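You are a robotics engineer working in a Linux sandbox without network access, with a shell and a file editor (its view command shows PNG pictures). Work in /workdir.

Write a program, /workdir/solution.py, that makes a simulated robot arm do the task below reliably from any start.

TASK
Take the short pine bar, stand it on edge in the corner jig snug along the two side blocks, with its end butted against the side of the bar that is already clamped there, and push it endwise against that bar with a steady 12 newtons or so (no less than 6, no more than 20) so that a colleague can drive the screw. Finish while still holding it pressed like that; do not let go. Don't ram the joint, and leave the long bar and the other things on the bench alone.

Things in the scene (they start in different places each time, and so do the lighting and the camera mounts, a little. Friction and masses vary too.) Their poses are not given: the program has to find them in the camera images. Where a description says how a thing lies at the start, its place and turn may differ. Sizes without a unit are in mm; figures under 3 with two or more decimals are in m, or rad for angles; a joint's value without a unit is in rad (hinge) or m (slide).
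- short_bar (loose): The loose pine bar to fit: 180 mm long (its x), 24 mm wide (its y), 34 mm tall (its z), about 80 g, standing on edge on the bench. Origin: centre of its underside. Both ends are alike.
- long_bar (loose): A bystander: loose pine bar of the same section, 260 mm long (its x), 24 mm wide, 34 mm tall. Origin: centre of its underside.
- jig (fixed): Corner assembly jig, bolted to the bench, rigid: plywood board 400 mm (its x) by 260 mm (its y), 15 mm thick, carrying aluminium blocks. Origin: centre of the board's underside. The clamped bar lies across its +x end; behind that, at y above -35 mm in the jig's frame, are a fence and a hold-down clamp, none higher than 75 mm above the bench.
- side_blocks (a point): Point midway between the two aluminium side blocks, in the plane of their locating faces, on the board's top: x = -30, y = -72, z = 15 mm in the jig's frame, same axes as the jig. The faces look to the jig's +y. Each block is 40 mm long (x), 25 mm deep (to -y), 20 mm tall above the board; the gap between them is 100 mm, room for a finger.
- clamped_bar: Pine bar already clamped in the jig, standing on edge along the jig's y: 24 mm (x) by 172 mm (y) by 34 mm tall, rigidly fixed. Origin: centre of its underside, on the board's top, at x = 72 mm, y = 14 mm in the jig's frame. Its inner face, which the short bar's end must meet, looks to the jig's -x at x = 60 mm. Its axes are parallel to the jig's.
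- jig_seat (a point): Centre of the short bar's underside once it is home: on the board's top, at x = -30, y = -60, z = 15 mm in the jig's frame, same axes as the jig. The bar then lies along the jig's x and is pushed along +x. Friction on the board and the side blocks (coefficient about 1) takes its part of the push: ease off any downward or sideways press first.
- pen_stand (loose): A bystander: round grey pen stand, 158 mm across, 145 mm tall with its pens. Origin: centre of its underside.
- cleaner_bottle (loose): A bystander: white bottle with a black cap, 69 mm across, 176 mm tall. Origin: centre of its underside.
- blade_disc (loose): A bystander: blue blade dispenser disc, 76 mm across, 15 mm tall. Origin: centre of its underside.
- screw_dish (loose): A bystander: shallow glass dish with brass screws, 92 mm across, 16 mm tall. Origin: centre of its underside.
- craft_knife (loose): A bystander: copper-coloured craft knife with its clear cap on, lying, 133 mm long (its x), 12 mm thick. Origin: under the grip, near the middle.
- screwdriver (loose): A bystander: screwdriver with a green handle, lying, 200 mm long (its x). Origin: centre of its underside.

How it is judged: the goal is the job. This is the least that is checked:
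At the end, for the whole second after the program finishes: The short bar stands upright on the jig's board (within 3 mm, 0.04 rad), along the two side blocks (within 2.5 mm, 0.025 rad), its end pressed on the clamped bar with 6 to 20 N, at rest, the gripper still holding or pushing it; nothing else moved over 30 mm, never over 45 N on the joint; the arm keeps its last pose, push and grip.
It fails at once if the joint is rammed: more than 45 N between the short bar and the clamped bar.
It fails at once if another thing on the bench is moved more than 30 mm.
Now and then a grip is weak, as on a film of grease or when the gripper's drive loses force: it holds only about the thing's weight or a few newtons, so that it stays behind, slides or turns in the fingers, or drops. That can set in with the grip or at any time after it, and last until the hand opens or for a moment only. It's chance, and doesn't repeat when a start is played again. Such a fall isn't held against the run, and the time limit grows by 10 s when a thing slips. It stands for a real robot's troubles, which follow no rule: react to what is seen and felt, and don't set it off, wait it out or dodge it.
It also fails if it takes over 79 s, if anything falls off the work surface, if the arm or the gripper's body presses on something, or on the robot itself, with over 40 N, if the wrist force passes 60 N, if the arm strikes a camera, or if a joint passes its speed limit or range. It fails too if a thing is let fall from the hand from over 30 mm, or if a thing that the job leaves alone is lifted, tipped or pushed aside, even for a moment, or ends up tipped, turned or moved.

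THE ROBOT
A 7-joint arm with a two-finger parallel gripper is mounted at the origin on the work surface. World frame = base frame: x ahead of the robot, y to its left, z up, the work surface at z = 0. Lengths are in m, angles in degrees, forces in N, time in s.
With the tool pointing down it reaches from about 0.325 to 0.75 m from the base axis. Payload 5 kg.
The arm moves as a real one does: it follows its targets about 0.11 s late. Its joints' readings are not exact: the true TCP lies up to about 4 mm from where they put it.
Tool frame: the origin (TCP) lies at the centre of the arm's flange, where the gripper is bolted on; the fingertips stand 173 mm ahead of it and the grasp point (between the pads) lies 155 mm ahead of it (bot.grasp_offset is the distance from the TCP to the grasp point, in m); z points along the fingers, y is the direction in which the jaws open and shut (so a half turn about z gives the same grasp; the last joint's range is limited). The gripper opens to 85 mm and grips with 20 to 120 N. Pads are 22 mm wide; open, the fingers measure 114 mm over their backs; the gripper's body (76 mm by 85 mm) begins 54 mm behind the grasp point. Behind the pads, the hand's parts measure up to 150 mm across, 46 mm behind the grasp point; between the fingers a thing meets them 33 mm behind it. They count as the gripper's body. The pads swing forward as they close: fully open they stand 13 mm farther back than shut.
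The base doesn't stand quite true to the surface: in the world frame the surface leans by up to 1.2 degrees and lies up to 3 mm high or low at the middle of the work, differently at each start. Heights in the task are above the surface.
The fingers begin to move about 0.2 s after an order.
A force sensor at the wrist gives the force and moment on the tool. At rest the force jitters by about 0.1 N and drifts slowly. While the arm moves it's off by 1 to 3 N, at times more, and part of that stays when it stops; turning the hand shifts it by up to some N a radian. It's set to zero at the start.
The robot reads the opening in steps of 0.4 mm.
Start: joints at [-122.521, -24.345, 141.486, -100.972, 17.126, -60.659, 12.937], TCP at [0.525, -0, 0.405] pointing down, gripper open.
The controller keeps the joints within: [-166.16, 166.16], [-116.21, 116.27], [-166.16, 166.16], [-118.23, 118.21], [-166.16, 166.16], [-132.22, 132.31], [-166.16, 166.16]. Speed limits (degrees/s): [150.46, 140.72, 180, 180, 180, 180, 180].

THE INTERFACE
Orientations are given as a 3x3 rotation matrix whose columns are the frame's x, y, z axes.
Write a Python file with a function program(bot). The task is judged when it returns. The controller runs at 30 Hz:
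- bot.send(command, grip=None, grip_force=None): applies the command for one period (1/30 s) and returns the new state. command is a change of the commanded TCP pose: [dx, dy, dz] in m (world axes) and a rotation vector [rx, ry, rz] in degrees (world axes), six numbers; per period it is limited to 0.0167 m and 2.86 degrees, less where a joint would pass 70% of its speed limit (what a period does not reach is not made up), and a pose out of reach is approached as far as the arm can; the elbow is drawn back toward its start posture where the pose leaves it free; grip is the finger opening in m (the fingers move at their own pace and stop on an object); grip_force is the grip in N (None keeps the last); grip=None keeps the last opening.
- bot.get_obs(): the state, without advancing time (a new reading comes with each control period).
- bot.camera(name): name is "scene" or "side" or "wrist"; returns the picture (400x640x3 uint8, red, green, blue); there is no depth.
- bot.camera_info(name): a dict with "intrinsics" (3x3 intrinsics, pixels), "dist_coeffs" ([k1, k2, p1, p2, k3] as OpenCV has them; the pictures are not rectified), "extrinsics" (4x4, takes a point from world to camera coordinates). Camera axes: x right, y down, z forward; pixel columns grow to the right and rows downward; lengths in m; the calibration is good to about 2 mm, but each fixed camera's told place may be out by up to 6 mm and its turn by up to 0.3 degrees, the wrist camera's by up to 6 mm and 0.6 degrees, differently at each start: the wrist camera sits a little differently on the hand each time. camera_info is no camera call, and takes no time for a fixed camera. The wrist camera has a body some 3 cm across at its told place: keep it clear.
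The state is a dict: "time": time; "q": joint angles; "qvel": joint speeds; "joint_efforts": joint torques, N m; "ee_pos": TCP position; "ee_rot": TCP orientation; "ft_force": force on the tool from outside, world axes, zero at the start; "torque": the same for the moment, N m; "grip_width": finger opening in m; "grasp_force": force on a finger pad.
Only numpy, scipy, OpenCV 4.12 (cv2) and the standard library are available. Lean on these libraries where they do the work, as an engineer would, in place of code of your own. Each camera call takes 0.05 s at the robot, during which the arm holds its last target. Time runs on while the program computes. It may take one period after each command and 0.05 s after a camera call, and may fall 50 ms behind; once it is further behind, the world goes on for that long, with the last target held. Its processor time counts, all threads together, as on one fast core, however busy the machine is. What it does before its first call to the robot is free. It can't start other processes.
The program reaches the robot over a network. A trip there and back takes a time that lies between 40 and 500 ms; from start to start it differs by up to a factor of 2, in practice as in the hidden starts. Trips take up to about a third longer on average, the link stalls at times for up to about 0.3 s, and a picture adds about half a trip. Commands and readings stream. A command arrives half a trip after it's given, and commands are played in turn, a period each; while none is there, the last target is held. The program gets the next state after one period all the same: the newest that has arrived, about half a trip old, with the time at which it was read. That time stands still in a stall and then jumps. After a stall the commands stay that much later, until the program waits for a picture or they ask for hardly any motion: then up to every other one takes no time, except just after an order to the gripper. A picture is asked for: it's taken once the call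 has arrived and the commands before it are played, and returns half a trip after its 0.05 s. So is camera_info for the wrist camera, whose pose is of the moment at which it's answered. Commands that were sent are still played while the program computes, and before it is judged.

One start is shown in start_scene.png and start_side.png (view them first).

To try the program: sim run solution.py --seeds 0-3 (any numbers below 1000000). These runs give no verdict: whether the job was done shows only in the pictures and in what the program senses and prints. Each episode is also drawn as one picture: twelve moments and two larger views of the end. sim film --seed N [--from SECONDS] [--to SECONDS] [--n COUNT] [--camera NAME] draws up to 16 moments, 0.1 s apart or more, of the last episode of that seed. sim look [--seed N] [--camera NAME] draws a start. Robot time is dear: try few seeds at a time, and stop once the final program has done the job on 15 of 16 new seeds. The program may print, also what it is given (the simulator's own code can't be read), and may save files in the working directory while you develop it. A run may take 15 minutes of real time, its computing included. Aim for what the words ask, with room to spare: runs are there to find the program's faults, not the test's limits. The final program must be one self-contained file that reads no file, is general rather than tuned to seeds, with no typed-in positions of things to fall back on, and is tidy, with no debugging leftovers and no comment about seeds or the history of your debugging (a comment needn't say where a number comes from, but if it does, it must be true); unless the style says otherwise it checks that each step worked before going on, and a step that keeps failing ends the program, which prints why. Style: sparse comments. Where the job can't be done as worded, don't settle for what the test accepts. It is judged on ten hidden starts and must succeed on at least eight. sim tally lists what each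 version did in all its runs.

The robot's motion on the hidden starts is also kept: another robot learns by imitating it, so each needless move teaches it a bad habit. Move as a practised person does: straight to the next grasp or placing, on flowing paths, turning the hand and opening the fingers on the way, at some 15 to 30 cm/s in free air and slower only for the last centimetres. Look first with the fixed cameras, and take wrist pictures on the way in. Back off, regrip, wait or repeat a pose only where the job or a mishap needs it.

View /workdir/start_scene.png

View /workdir/start_side.png

```bash
cd /workdir; ls -la; sim --help; sim run --help; sim look --help; sim film --help; nproc; python3 -c "import cv2,scipy,numpy;print(cv2.__version__,scipy.__version__,numpy.__version__)"
```

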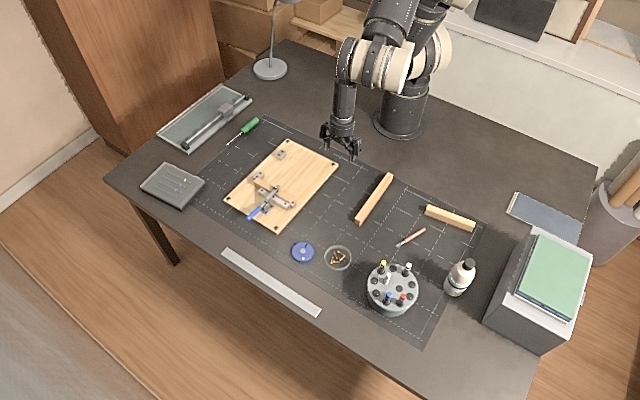

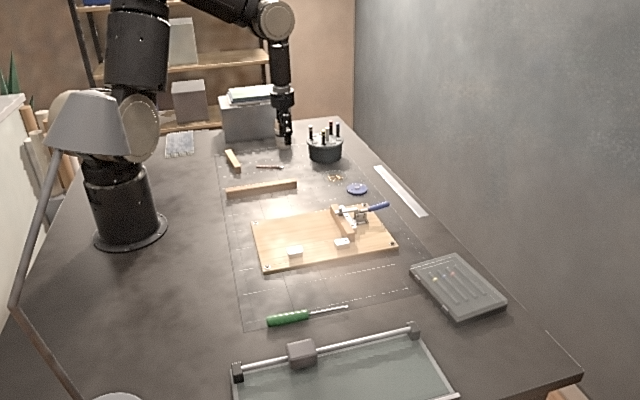

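```text
total 760
drwxr-xr-x  3 agent agent   4096 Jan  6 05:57 .
drwxr-xr-x 23 root  root    4096 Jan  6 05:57 ..
drwxr-xr-x  2 agent agent   4096 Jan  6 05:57 pics
-rw-r--r--  1 agent agent 399184 Jan  1  1970 start_scene.png
-rw-r--r--  1 agent agent 363120 Jan  1  1970 start_side.png
usage: sim [-h] {run,look,film,tally} ...

positional arguments:
  {run,look,film,tally}

options:
  -h, --help            show this help message and exit
usage: sim run [-h] [--seeds SEEDS] [--film] program

positional arguments:
  program

options:
  -h, --help     show this help message and exit
  --seeds SEEDS
  --film
usage: sim look [-h] [--seed SEED] [--camera CAMERA]

options:
  -h, --help       show this help message and exit
  --seed SEED
  --camera CAMERA
usage: sim film [-h] [--seed SEED] [--from START] [--to STOP] [--n N]
                [--camera CAMERA]

options:
  -h, --help       show this help message and exit
  --seed SEED
  --from START
  --to STOP
  --n N
  --camera CAMERA
4
4.12.0 1.16.1 2.3.5
```

```bash
cd /workdir; mkdir -p d; cat > grab.py <<'E'
import numpy as np, cv2, pickle, time, os
def program(bot):
    o=bot.get_obs()
    D={'obs':o,'go':bot.grasp_offset}
    for n in ['scene','side','wrist']:
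        D[n]=(bot.camera(n),bot.camera_info(n))
        print(n,bot.get_obs()['time'])
    k=len(os.listdir('/workdir/d'))
    pickle.dump(D,open(f'/workdir/d/s{k}.pkl','wb'))
    np.set_printoptions(precision=4,suppress=True)
    if k<2:
        print(o,bot.grasp_offset)
        for n in ['scene','side','wrist']: print(n,D[n][1])
E
time sim run grab.py --seeds 0-1; ls d pics; time sim look --seed 2; ls pics
```

```text
seed 0: ran (2.24 s)
  peaks (forces smoothed over 0.04 s; joint_speed as a share of its limit): {'wrist_N': 0.02, 'joint_speed': 0.0}
  printed:
    scene 0.1917
    side 0.4667
    wrist 0.875
    {'time': 0.0, 'q': array([-122.5211,  -24.3441,  141.4961, -100.9747,   17.1285,  -60.6604,
             12.9386]), 'qvel': array([-0.1515, -0.0623, -0.1244,  0.0477,  0.0758,  0.2007,  0.0206]), 'joint_efforts': array([ -1.0151,  61.2176, -11.6542,  26.9895,  -1.4924,   0.0058,
             0.01  ]), 'ee_pos': array([0.525 , 0.    , 0.4047]), 'ee_rot': array([[ 1.    ,  0.0001, -0.0002],
           [ 0.0001, -1.    ,  0.    ],
           [-0.0002, -0.    , -1.    ]]), 'ft_force': array([0., 0., 0.]), 'torque': array([-0.0014, -0.0009, -0.0021]), 'grasp_force': 0.0, 'grip_width': 0.085579} 0.1547
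    scene {'intrinsics': array([[389.7783,   0.    , 316.8551],
           [  0.    , 389.7783, 206.0923],
           [  0.    ,   0.    ,   1.    ]]), 'dist_coeffs': array([-0.095,  0.   ,  0.   ,  0.   ,  0.   ]), 'extrinsics': array([[-0.5647,  0.8251,  0.017 ,  0.3407],
           [ 0.6731,  0.4724, -0.569 , -0.3901],
           [-0.4775, -0.3098, -0.8222,  1.7518],
           [ 0.    ,  0.    ,  0.    ,  1.    ]])}
    side {'intrinsics': array([[430.0696,   0.    , 315.6702],
           [  0.    , 430.0696, 192.8064],
           [  0.    ,   0.    ,   1.    ]]), 'dist_coeffs': array([-0.0524,  0.    ,  0.    ,  0.    ,  0.    ]), 'extrinsics': array([[ 0.9695, -0.2449,  0.0046, -0.6123],
           [-0.1103, -0.4535, -0.8844,  0.1038],
           [ 0.2187,  0.857 , -0.4667,  1.3735],
           [ 0.    ,  0.    ,  0.    ,  1.    ]])}
    wrist {'intrinsics': array([[363.81  ,   0.    , 317.9604],
           [  0.    , 363.81  , 198.6393],
           [  0.    ,   0.    ,   1.    ]]), 'dist_coeffs': array([-0.0065,  0.    ,  0.    ,  0.    ,  0.    ]), 'extrinsics': array([[-0.0001, -1.    ,  0.0006,  0.0088],
           [-0.9578,  0.0003,  0.2875,  0.4645],
           [-0.2875, -0.0005, -0.9578,  0.5291],
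           [ 0.    ,  0.    ,  0.    ,  1.    ]])}
seed 1: ran (2.02 s)
  peaks (forces smoothed over 0.04 s; joint_speed as a share of its limit): {'wrist_N': 0.02, 'joint_speed': 0.0}
  printed:
    scene 0.1583
    side 0.3333
    wrist 0.6667
    {'time': 0.0, 'q': array([-122.5207,  -24.3435,  141.4946, -100.9964,   17.1287,  -60.6584,
             12.9371]), 'qvel': array([-0.1294,  0.0001,  0.1512,  0.1355,  0.0831,  0.0898,  0.0702]), 'joint_efforts': array([ -0.1364,  59.5957, -14.21  ,  23.7325,  -1.4717,   0.0738,
             0.0096]), 'ee_pos': array([ 0.5248, -0.    ,  0.4046]), 'ee_rot': array([[ 1.    , -0.    , -0.0005],
           [-0.    , -1.    , -0.0001],
           [-0.0005,  0.0001, -1.    ]]), 'ft_force': array([0., 0., 0.]), 'torque': array([ 0.002 , -0.0047,  0.0014]), 'grasp_force': 0.0, 'grip_width': 0.085579} 0.1547
    scene {'intrinsics': array([[389.7783,   0.    , 316.8551],
           [  0.    , 389.7783, 206.0923],
           [  0.    ,   0.    ,   1.    ]]), 'dist_coeffs': array([-0.095,  0.   ,  0.   ,  0.   ,  0.   ]), 'extrinsics': array([[-0.5378,  0.843 ,  0.0138,  0.3199],
           [ 0.6778,  0.442 , -0.5876, -0.4056],
           [-0.5014, -0.3066, -0.809 ,  1.7273],
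           [ 0.    ,  0.    ,  0.    ,  1.    ]])}
    side {'intrinsics': array([[430.0696,   0.    , 315.6702],
           [  0.    , 430.0696, 192.8064],
           [  0.    ,   0.    ,   1.    ]]), 'dist_coeffs': array([-0.0524,  0.    ,  0.    ,  0.    ,  0.    ]), 'extrinsics': array([[ 0.9643, -0.2618, -0.0403, -0.6034],
           [-0.1625, -0.4646, -0.8705,  0.136 ],
           [ 0.2091,  0.8459, -0.4906,  1.3733],
           [ 0.    ,  0.    ,  0.    ,  1.    ]])}
    wrist {'intrinsics': array([[363.81  ,   0.    , 317.9604],
           [  0.    , 363.81  , 198.6393],
           [  0.    ,   0.    ,   1.    ]]), 'dist_coeffs': array([-0.0065,  0.    ,  0.    ,  0.    ,  0.    ]), 'extrinsics': array([[-0.0004, -1.    ,  0.0008,  0.0087],
           [-0.9577,  0.0006,  0.2878,  0.4643],
           [-0.2878, -0.0006, -0.9577,  0.5291],
           [ 0.    ,  0.    ,  0.    ,  1.    ]])}
2 run
d:
s0.pkl
s1.pkl

pics:
picture: /workdir/pics/look_1.png
look_1.png

real	0m6.917s
user	0m0.029s
sys	0m0.008s

real	0m1.991s
user	0m0.026s
sys	0m0.004s
```

```bash
cd /workdir; sim run grab.py --seeds 2-11 | grep -E "seed|scene|side|wrist "|paste - - - -; cat > v.py <<'E'
import pickle,cv2,numpy as np
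Ds=[pickle.load(open(f'd/s{k}.pkl','rb')) for k in range(12)]
for n in ['scene','side','wrist']:
    im=np.vstack([np.hstack([Ds[r*3+c][n][0] for c in range(3)]) for r in range(4)])
    cv2.imwrite(f'pics/all_{n}.png',im[...,::-1])
E
python3 v.py
```

View /workdir/pics/all_scene.png

View /workdir/pics/all_side.png

View /workdir/pics/all_wrist.png

```text
seed 2: ran (2.18 s)	    scene 0.2333	    side 0.4583	    wrist 0.8167
seed 3: ran (1.87 s)	    scene 0.1333	    side 0.2833	    wrist 0.5417
seed 4: ran (2.1 s)	    scene 0.1833	    side 0.4333	    wrist 0.75
seed 5: ran (2.17 s)	    scene 0.1167	    side 0.5	    wrist 0.8083
seed 6: ran (1.86 s)	    scene 0.125	    side 0.2917	    wrist 0.525
seed 7: ran (2.12 s)	    scene 0.2	    side 0.4	    wrist 0.75
seed 8: ran (2.02 s)	    scene 0.175	    side 0.3917	    wrist 0.675
seed 9: ran (1.92 s)	    scene 0.1333	    side 0.3167	    wrist 0.575
seed 10: ran (1.95 s)	    scene 0.1333	    side 0.3167	    wrist 0.6083
seed 11: ran (2.3 s)	    scene 0.2083	    side 0.5333	    wrist 0.9417
```

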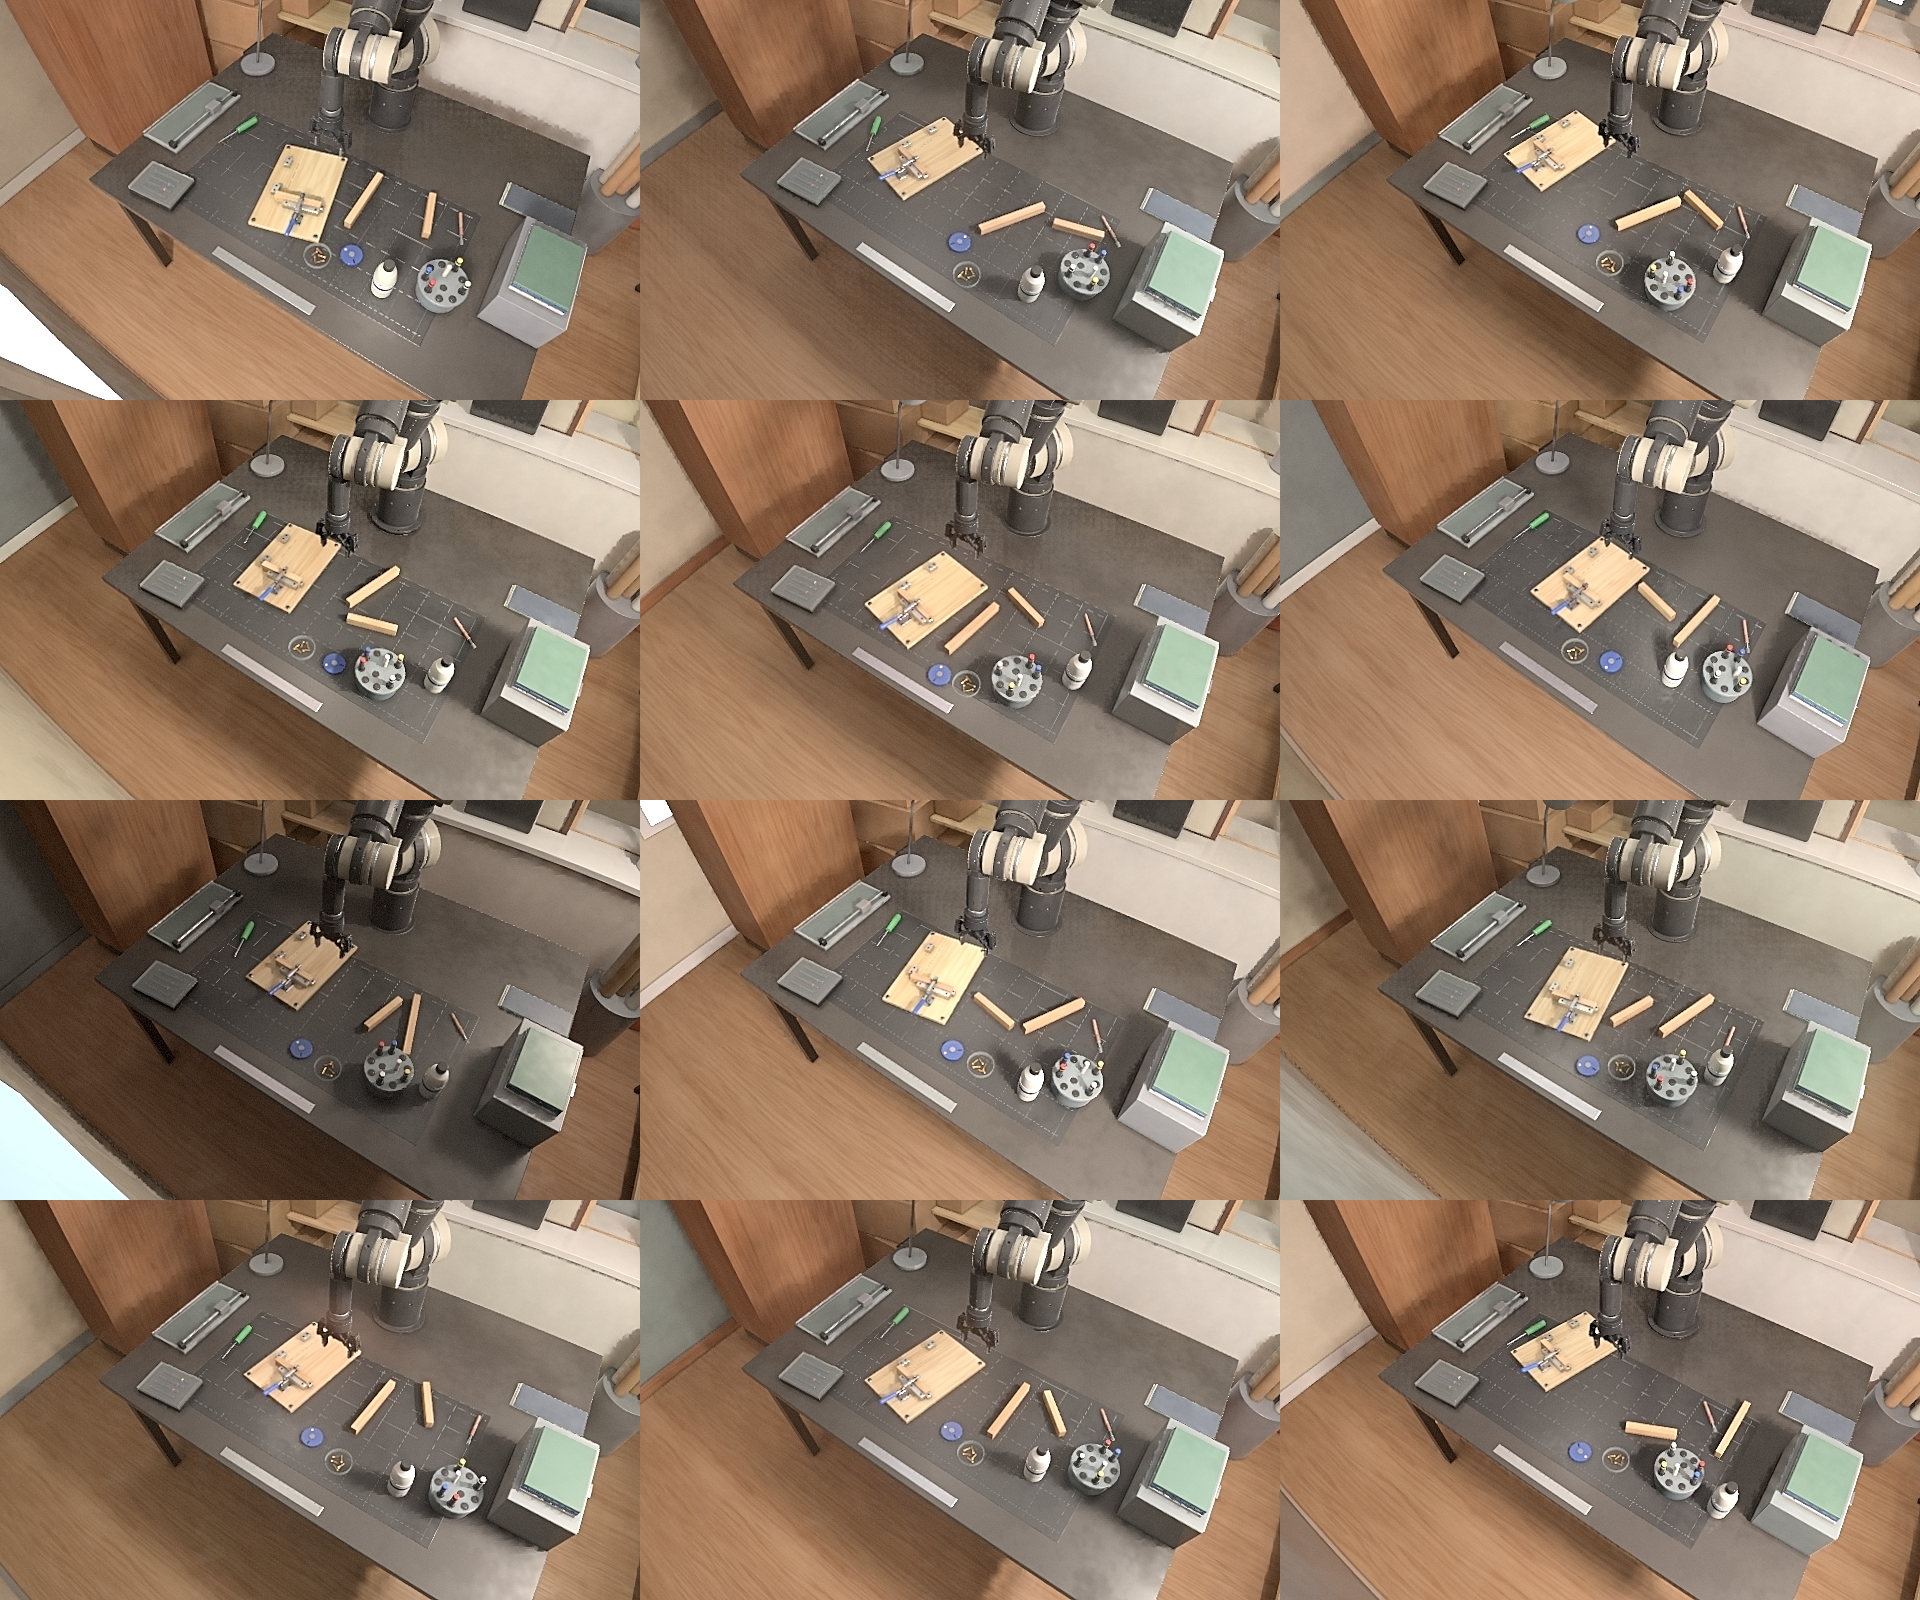

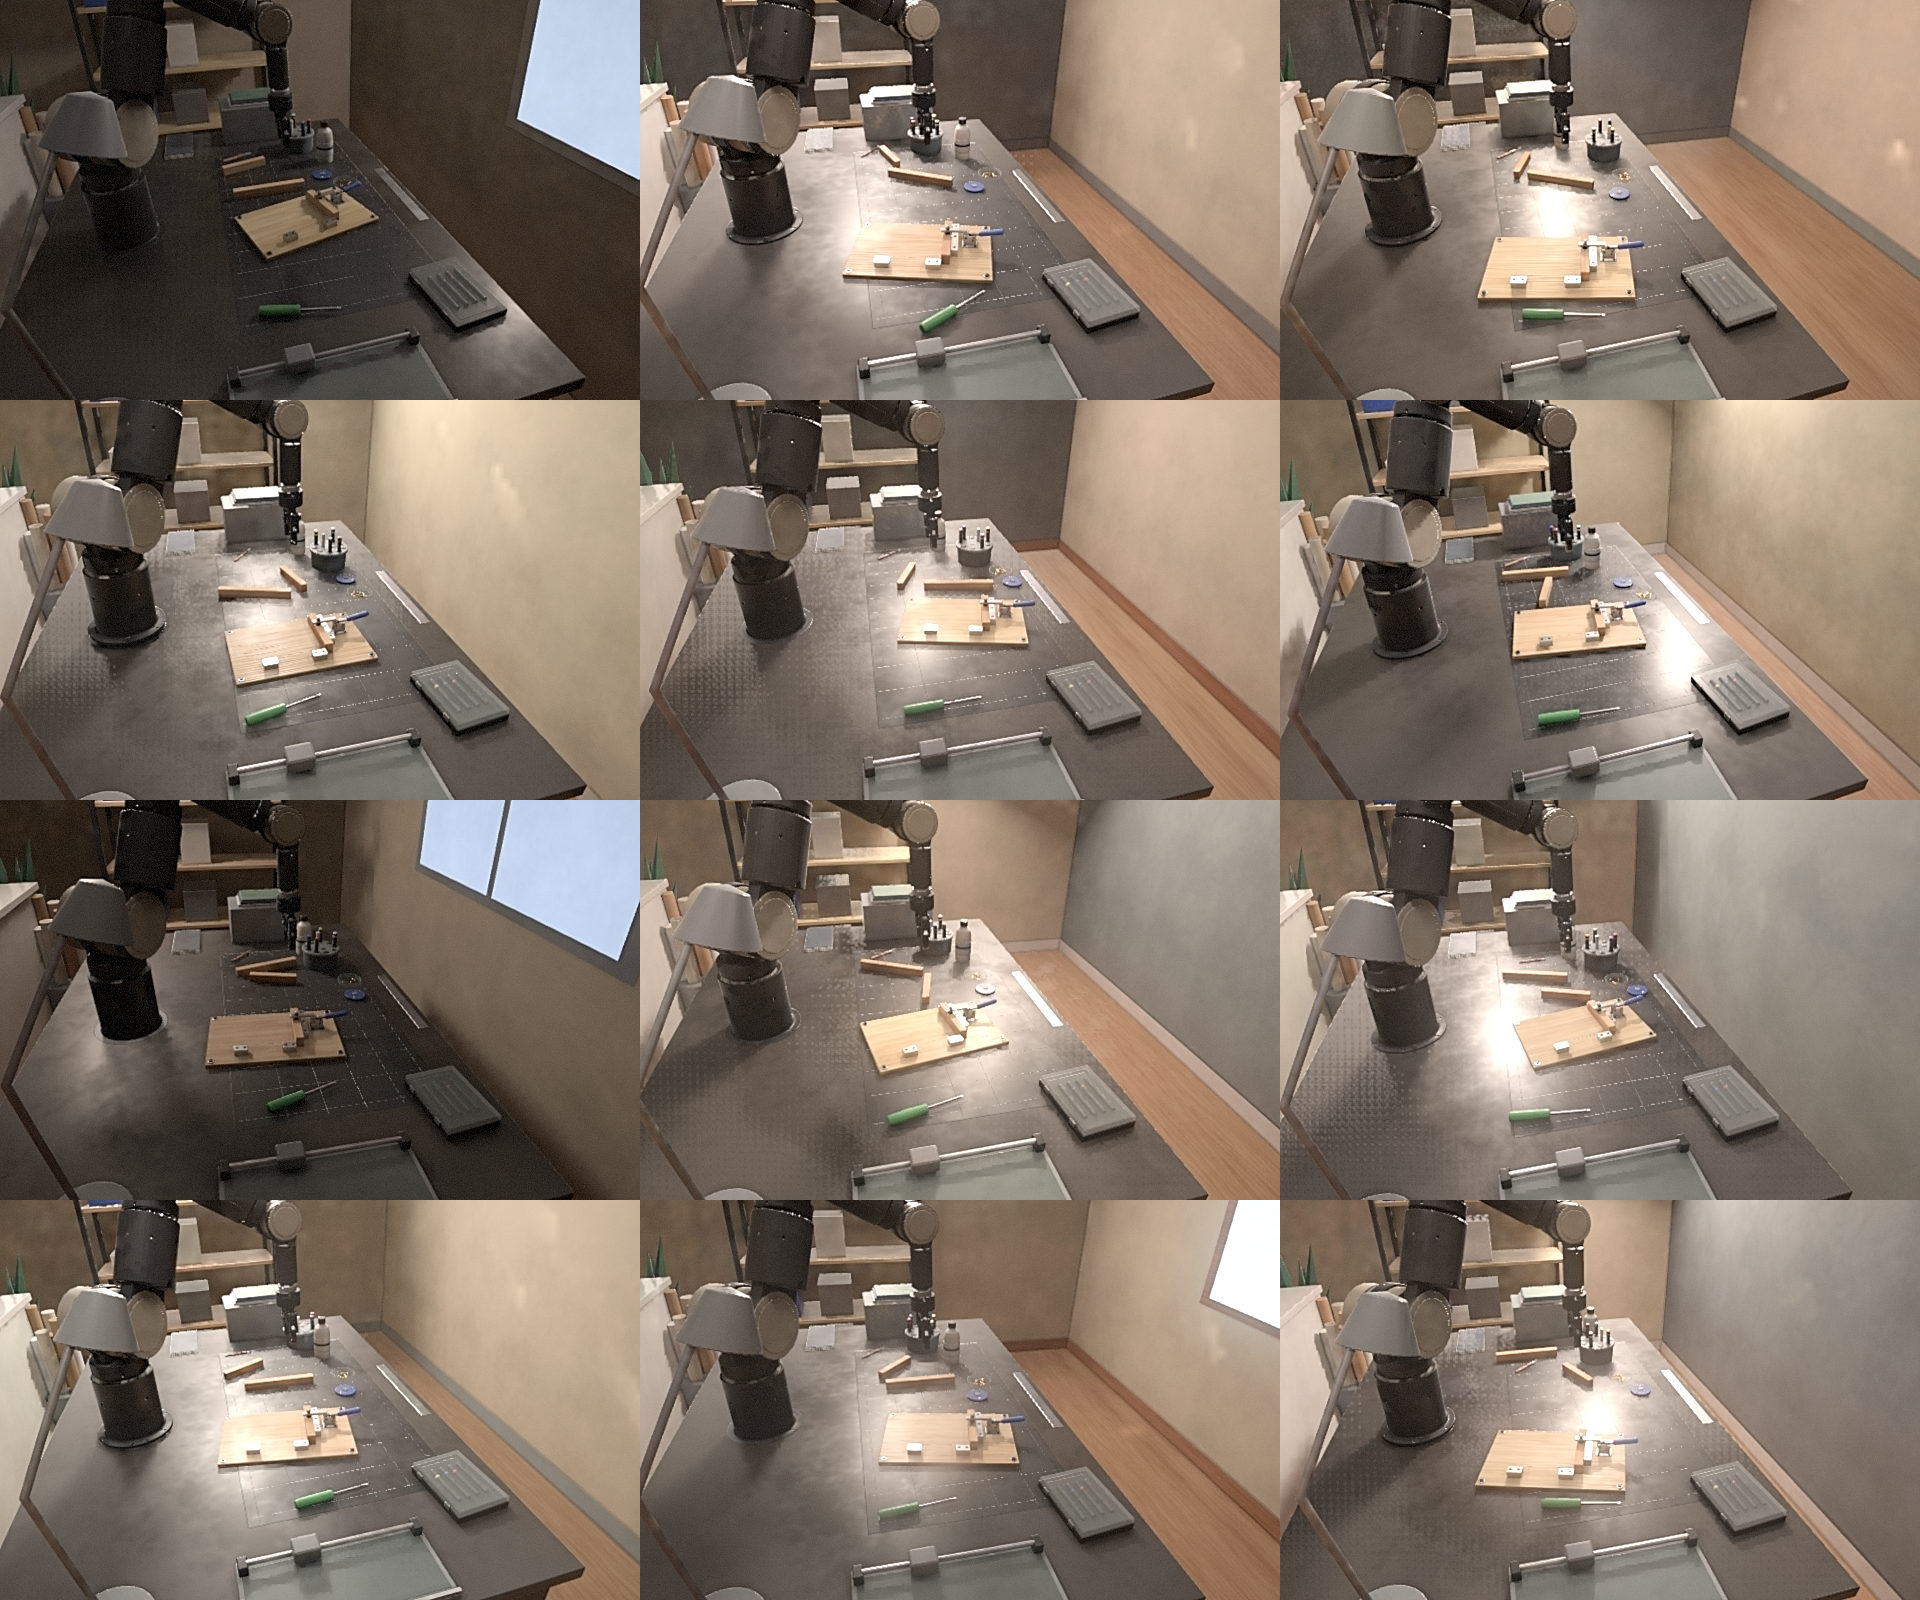

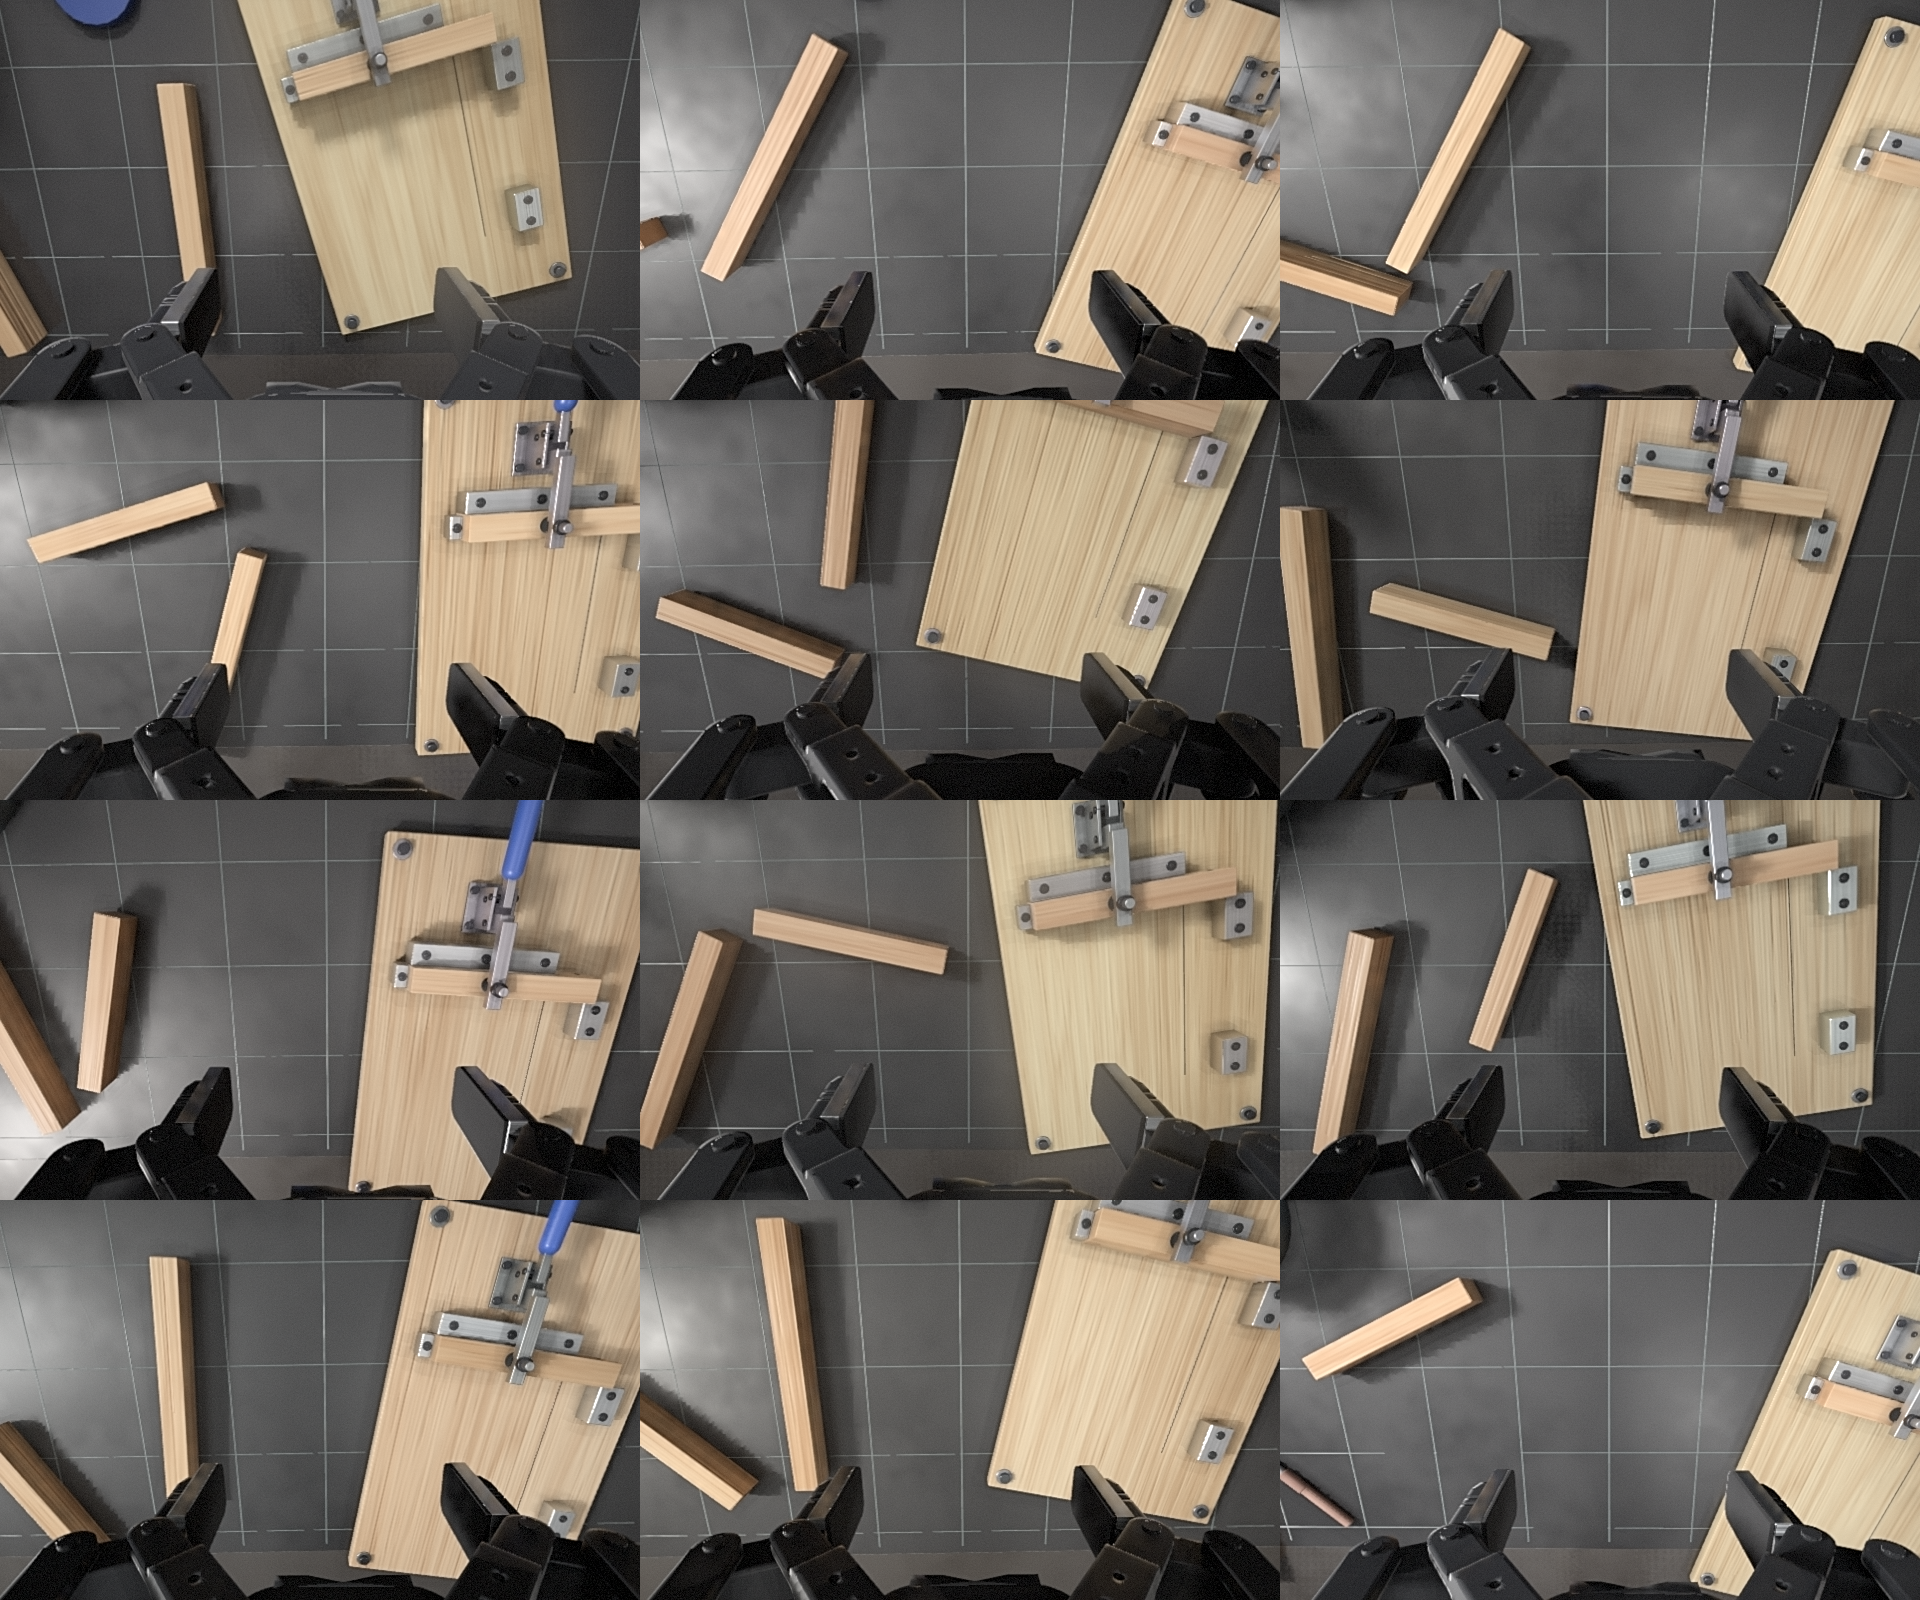

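```bash
cd /workdir; cat > v2.py <<'E'
import pickle,cv2,numpy as np
Ds=[pickle.load(open(f'd/s{k}.pkl','rb')) for k in range(12)]
def rect(im,info,z=0.017,s=0.003):
    X,Y=np.meshgrid(np.arange(0.1,0.95,s),np.arange(-0.65,0.7,s),indexing='ij')
    P=np.stack([X,Y,0*X+z],-1).reshape(-1,3);E=info['extrinsics']
    uv=cv2.projectPoints(P,cv2.Rodrigues(E[:3,:3])[0],E[:3,3],info['intrinsics'],info['dist_coeffs'])[0].reshape(*X.shape,2).astype('f')
    return cv2.remap(im,uv,None,cv2.INTER_LINEAR)
R=[rect(*D['scene']) for D in Ds]
cv2.imwrite('pics/a.png',np.vstack([np.hstack(R[r*4:r*4+4]) for r in range(3)])[...,::-1])
def wood(im):
    f=im.astype('f');return np.clip((f[...,0]-f[...,2])/(f[...,0]+f[...,2]+30)*1000,0,255).astype('u1')
W=[wood(r) for r in R]
cv2.imwrite('pics/b.png',np.vstack([np.hstack(W[r*4:r*4+4]) for r in range(3)]))
a=[cv2.resize(Ds[k]['wrist'][0],None,fx=1.5,fy=1.5,interpolation=cv2.INTER_CUBIC) for k in (0,4)]
cv2.imwrite('pics/c.png',np.vstack([np.hstack([i[...,::-1],cv2.cvtColor(wood(i),8)]) for i in a]))
E
python3 v2.py
```

View /workdir/pics/a.png

View /workdir/pics/b.png

View /workdir/pics/c.png

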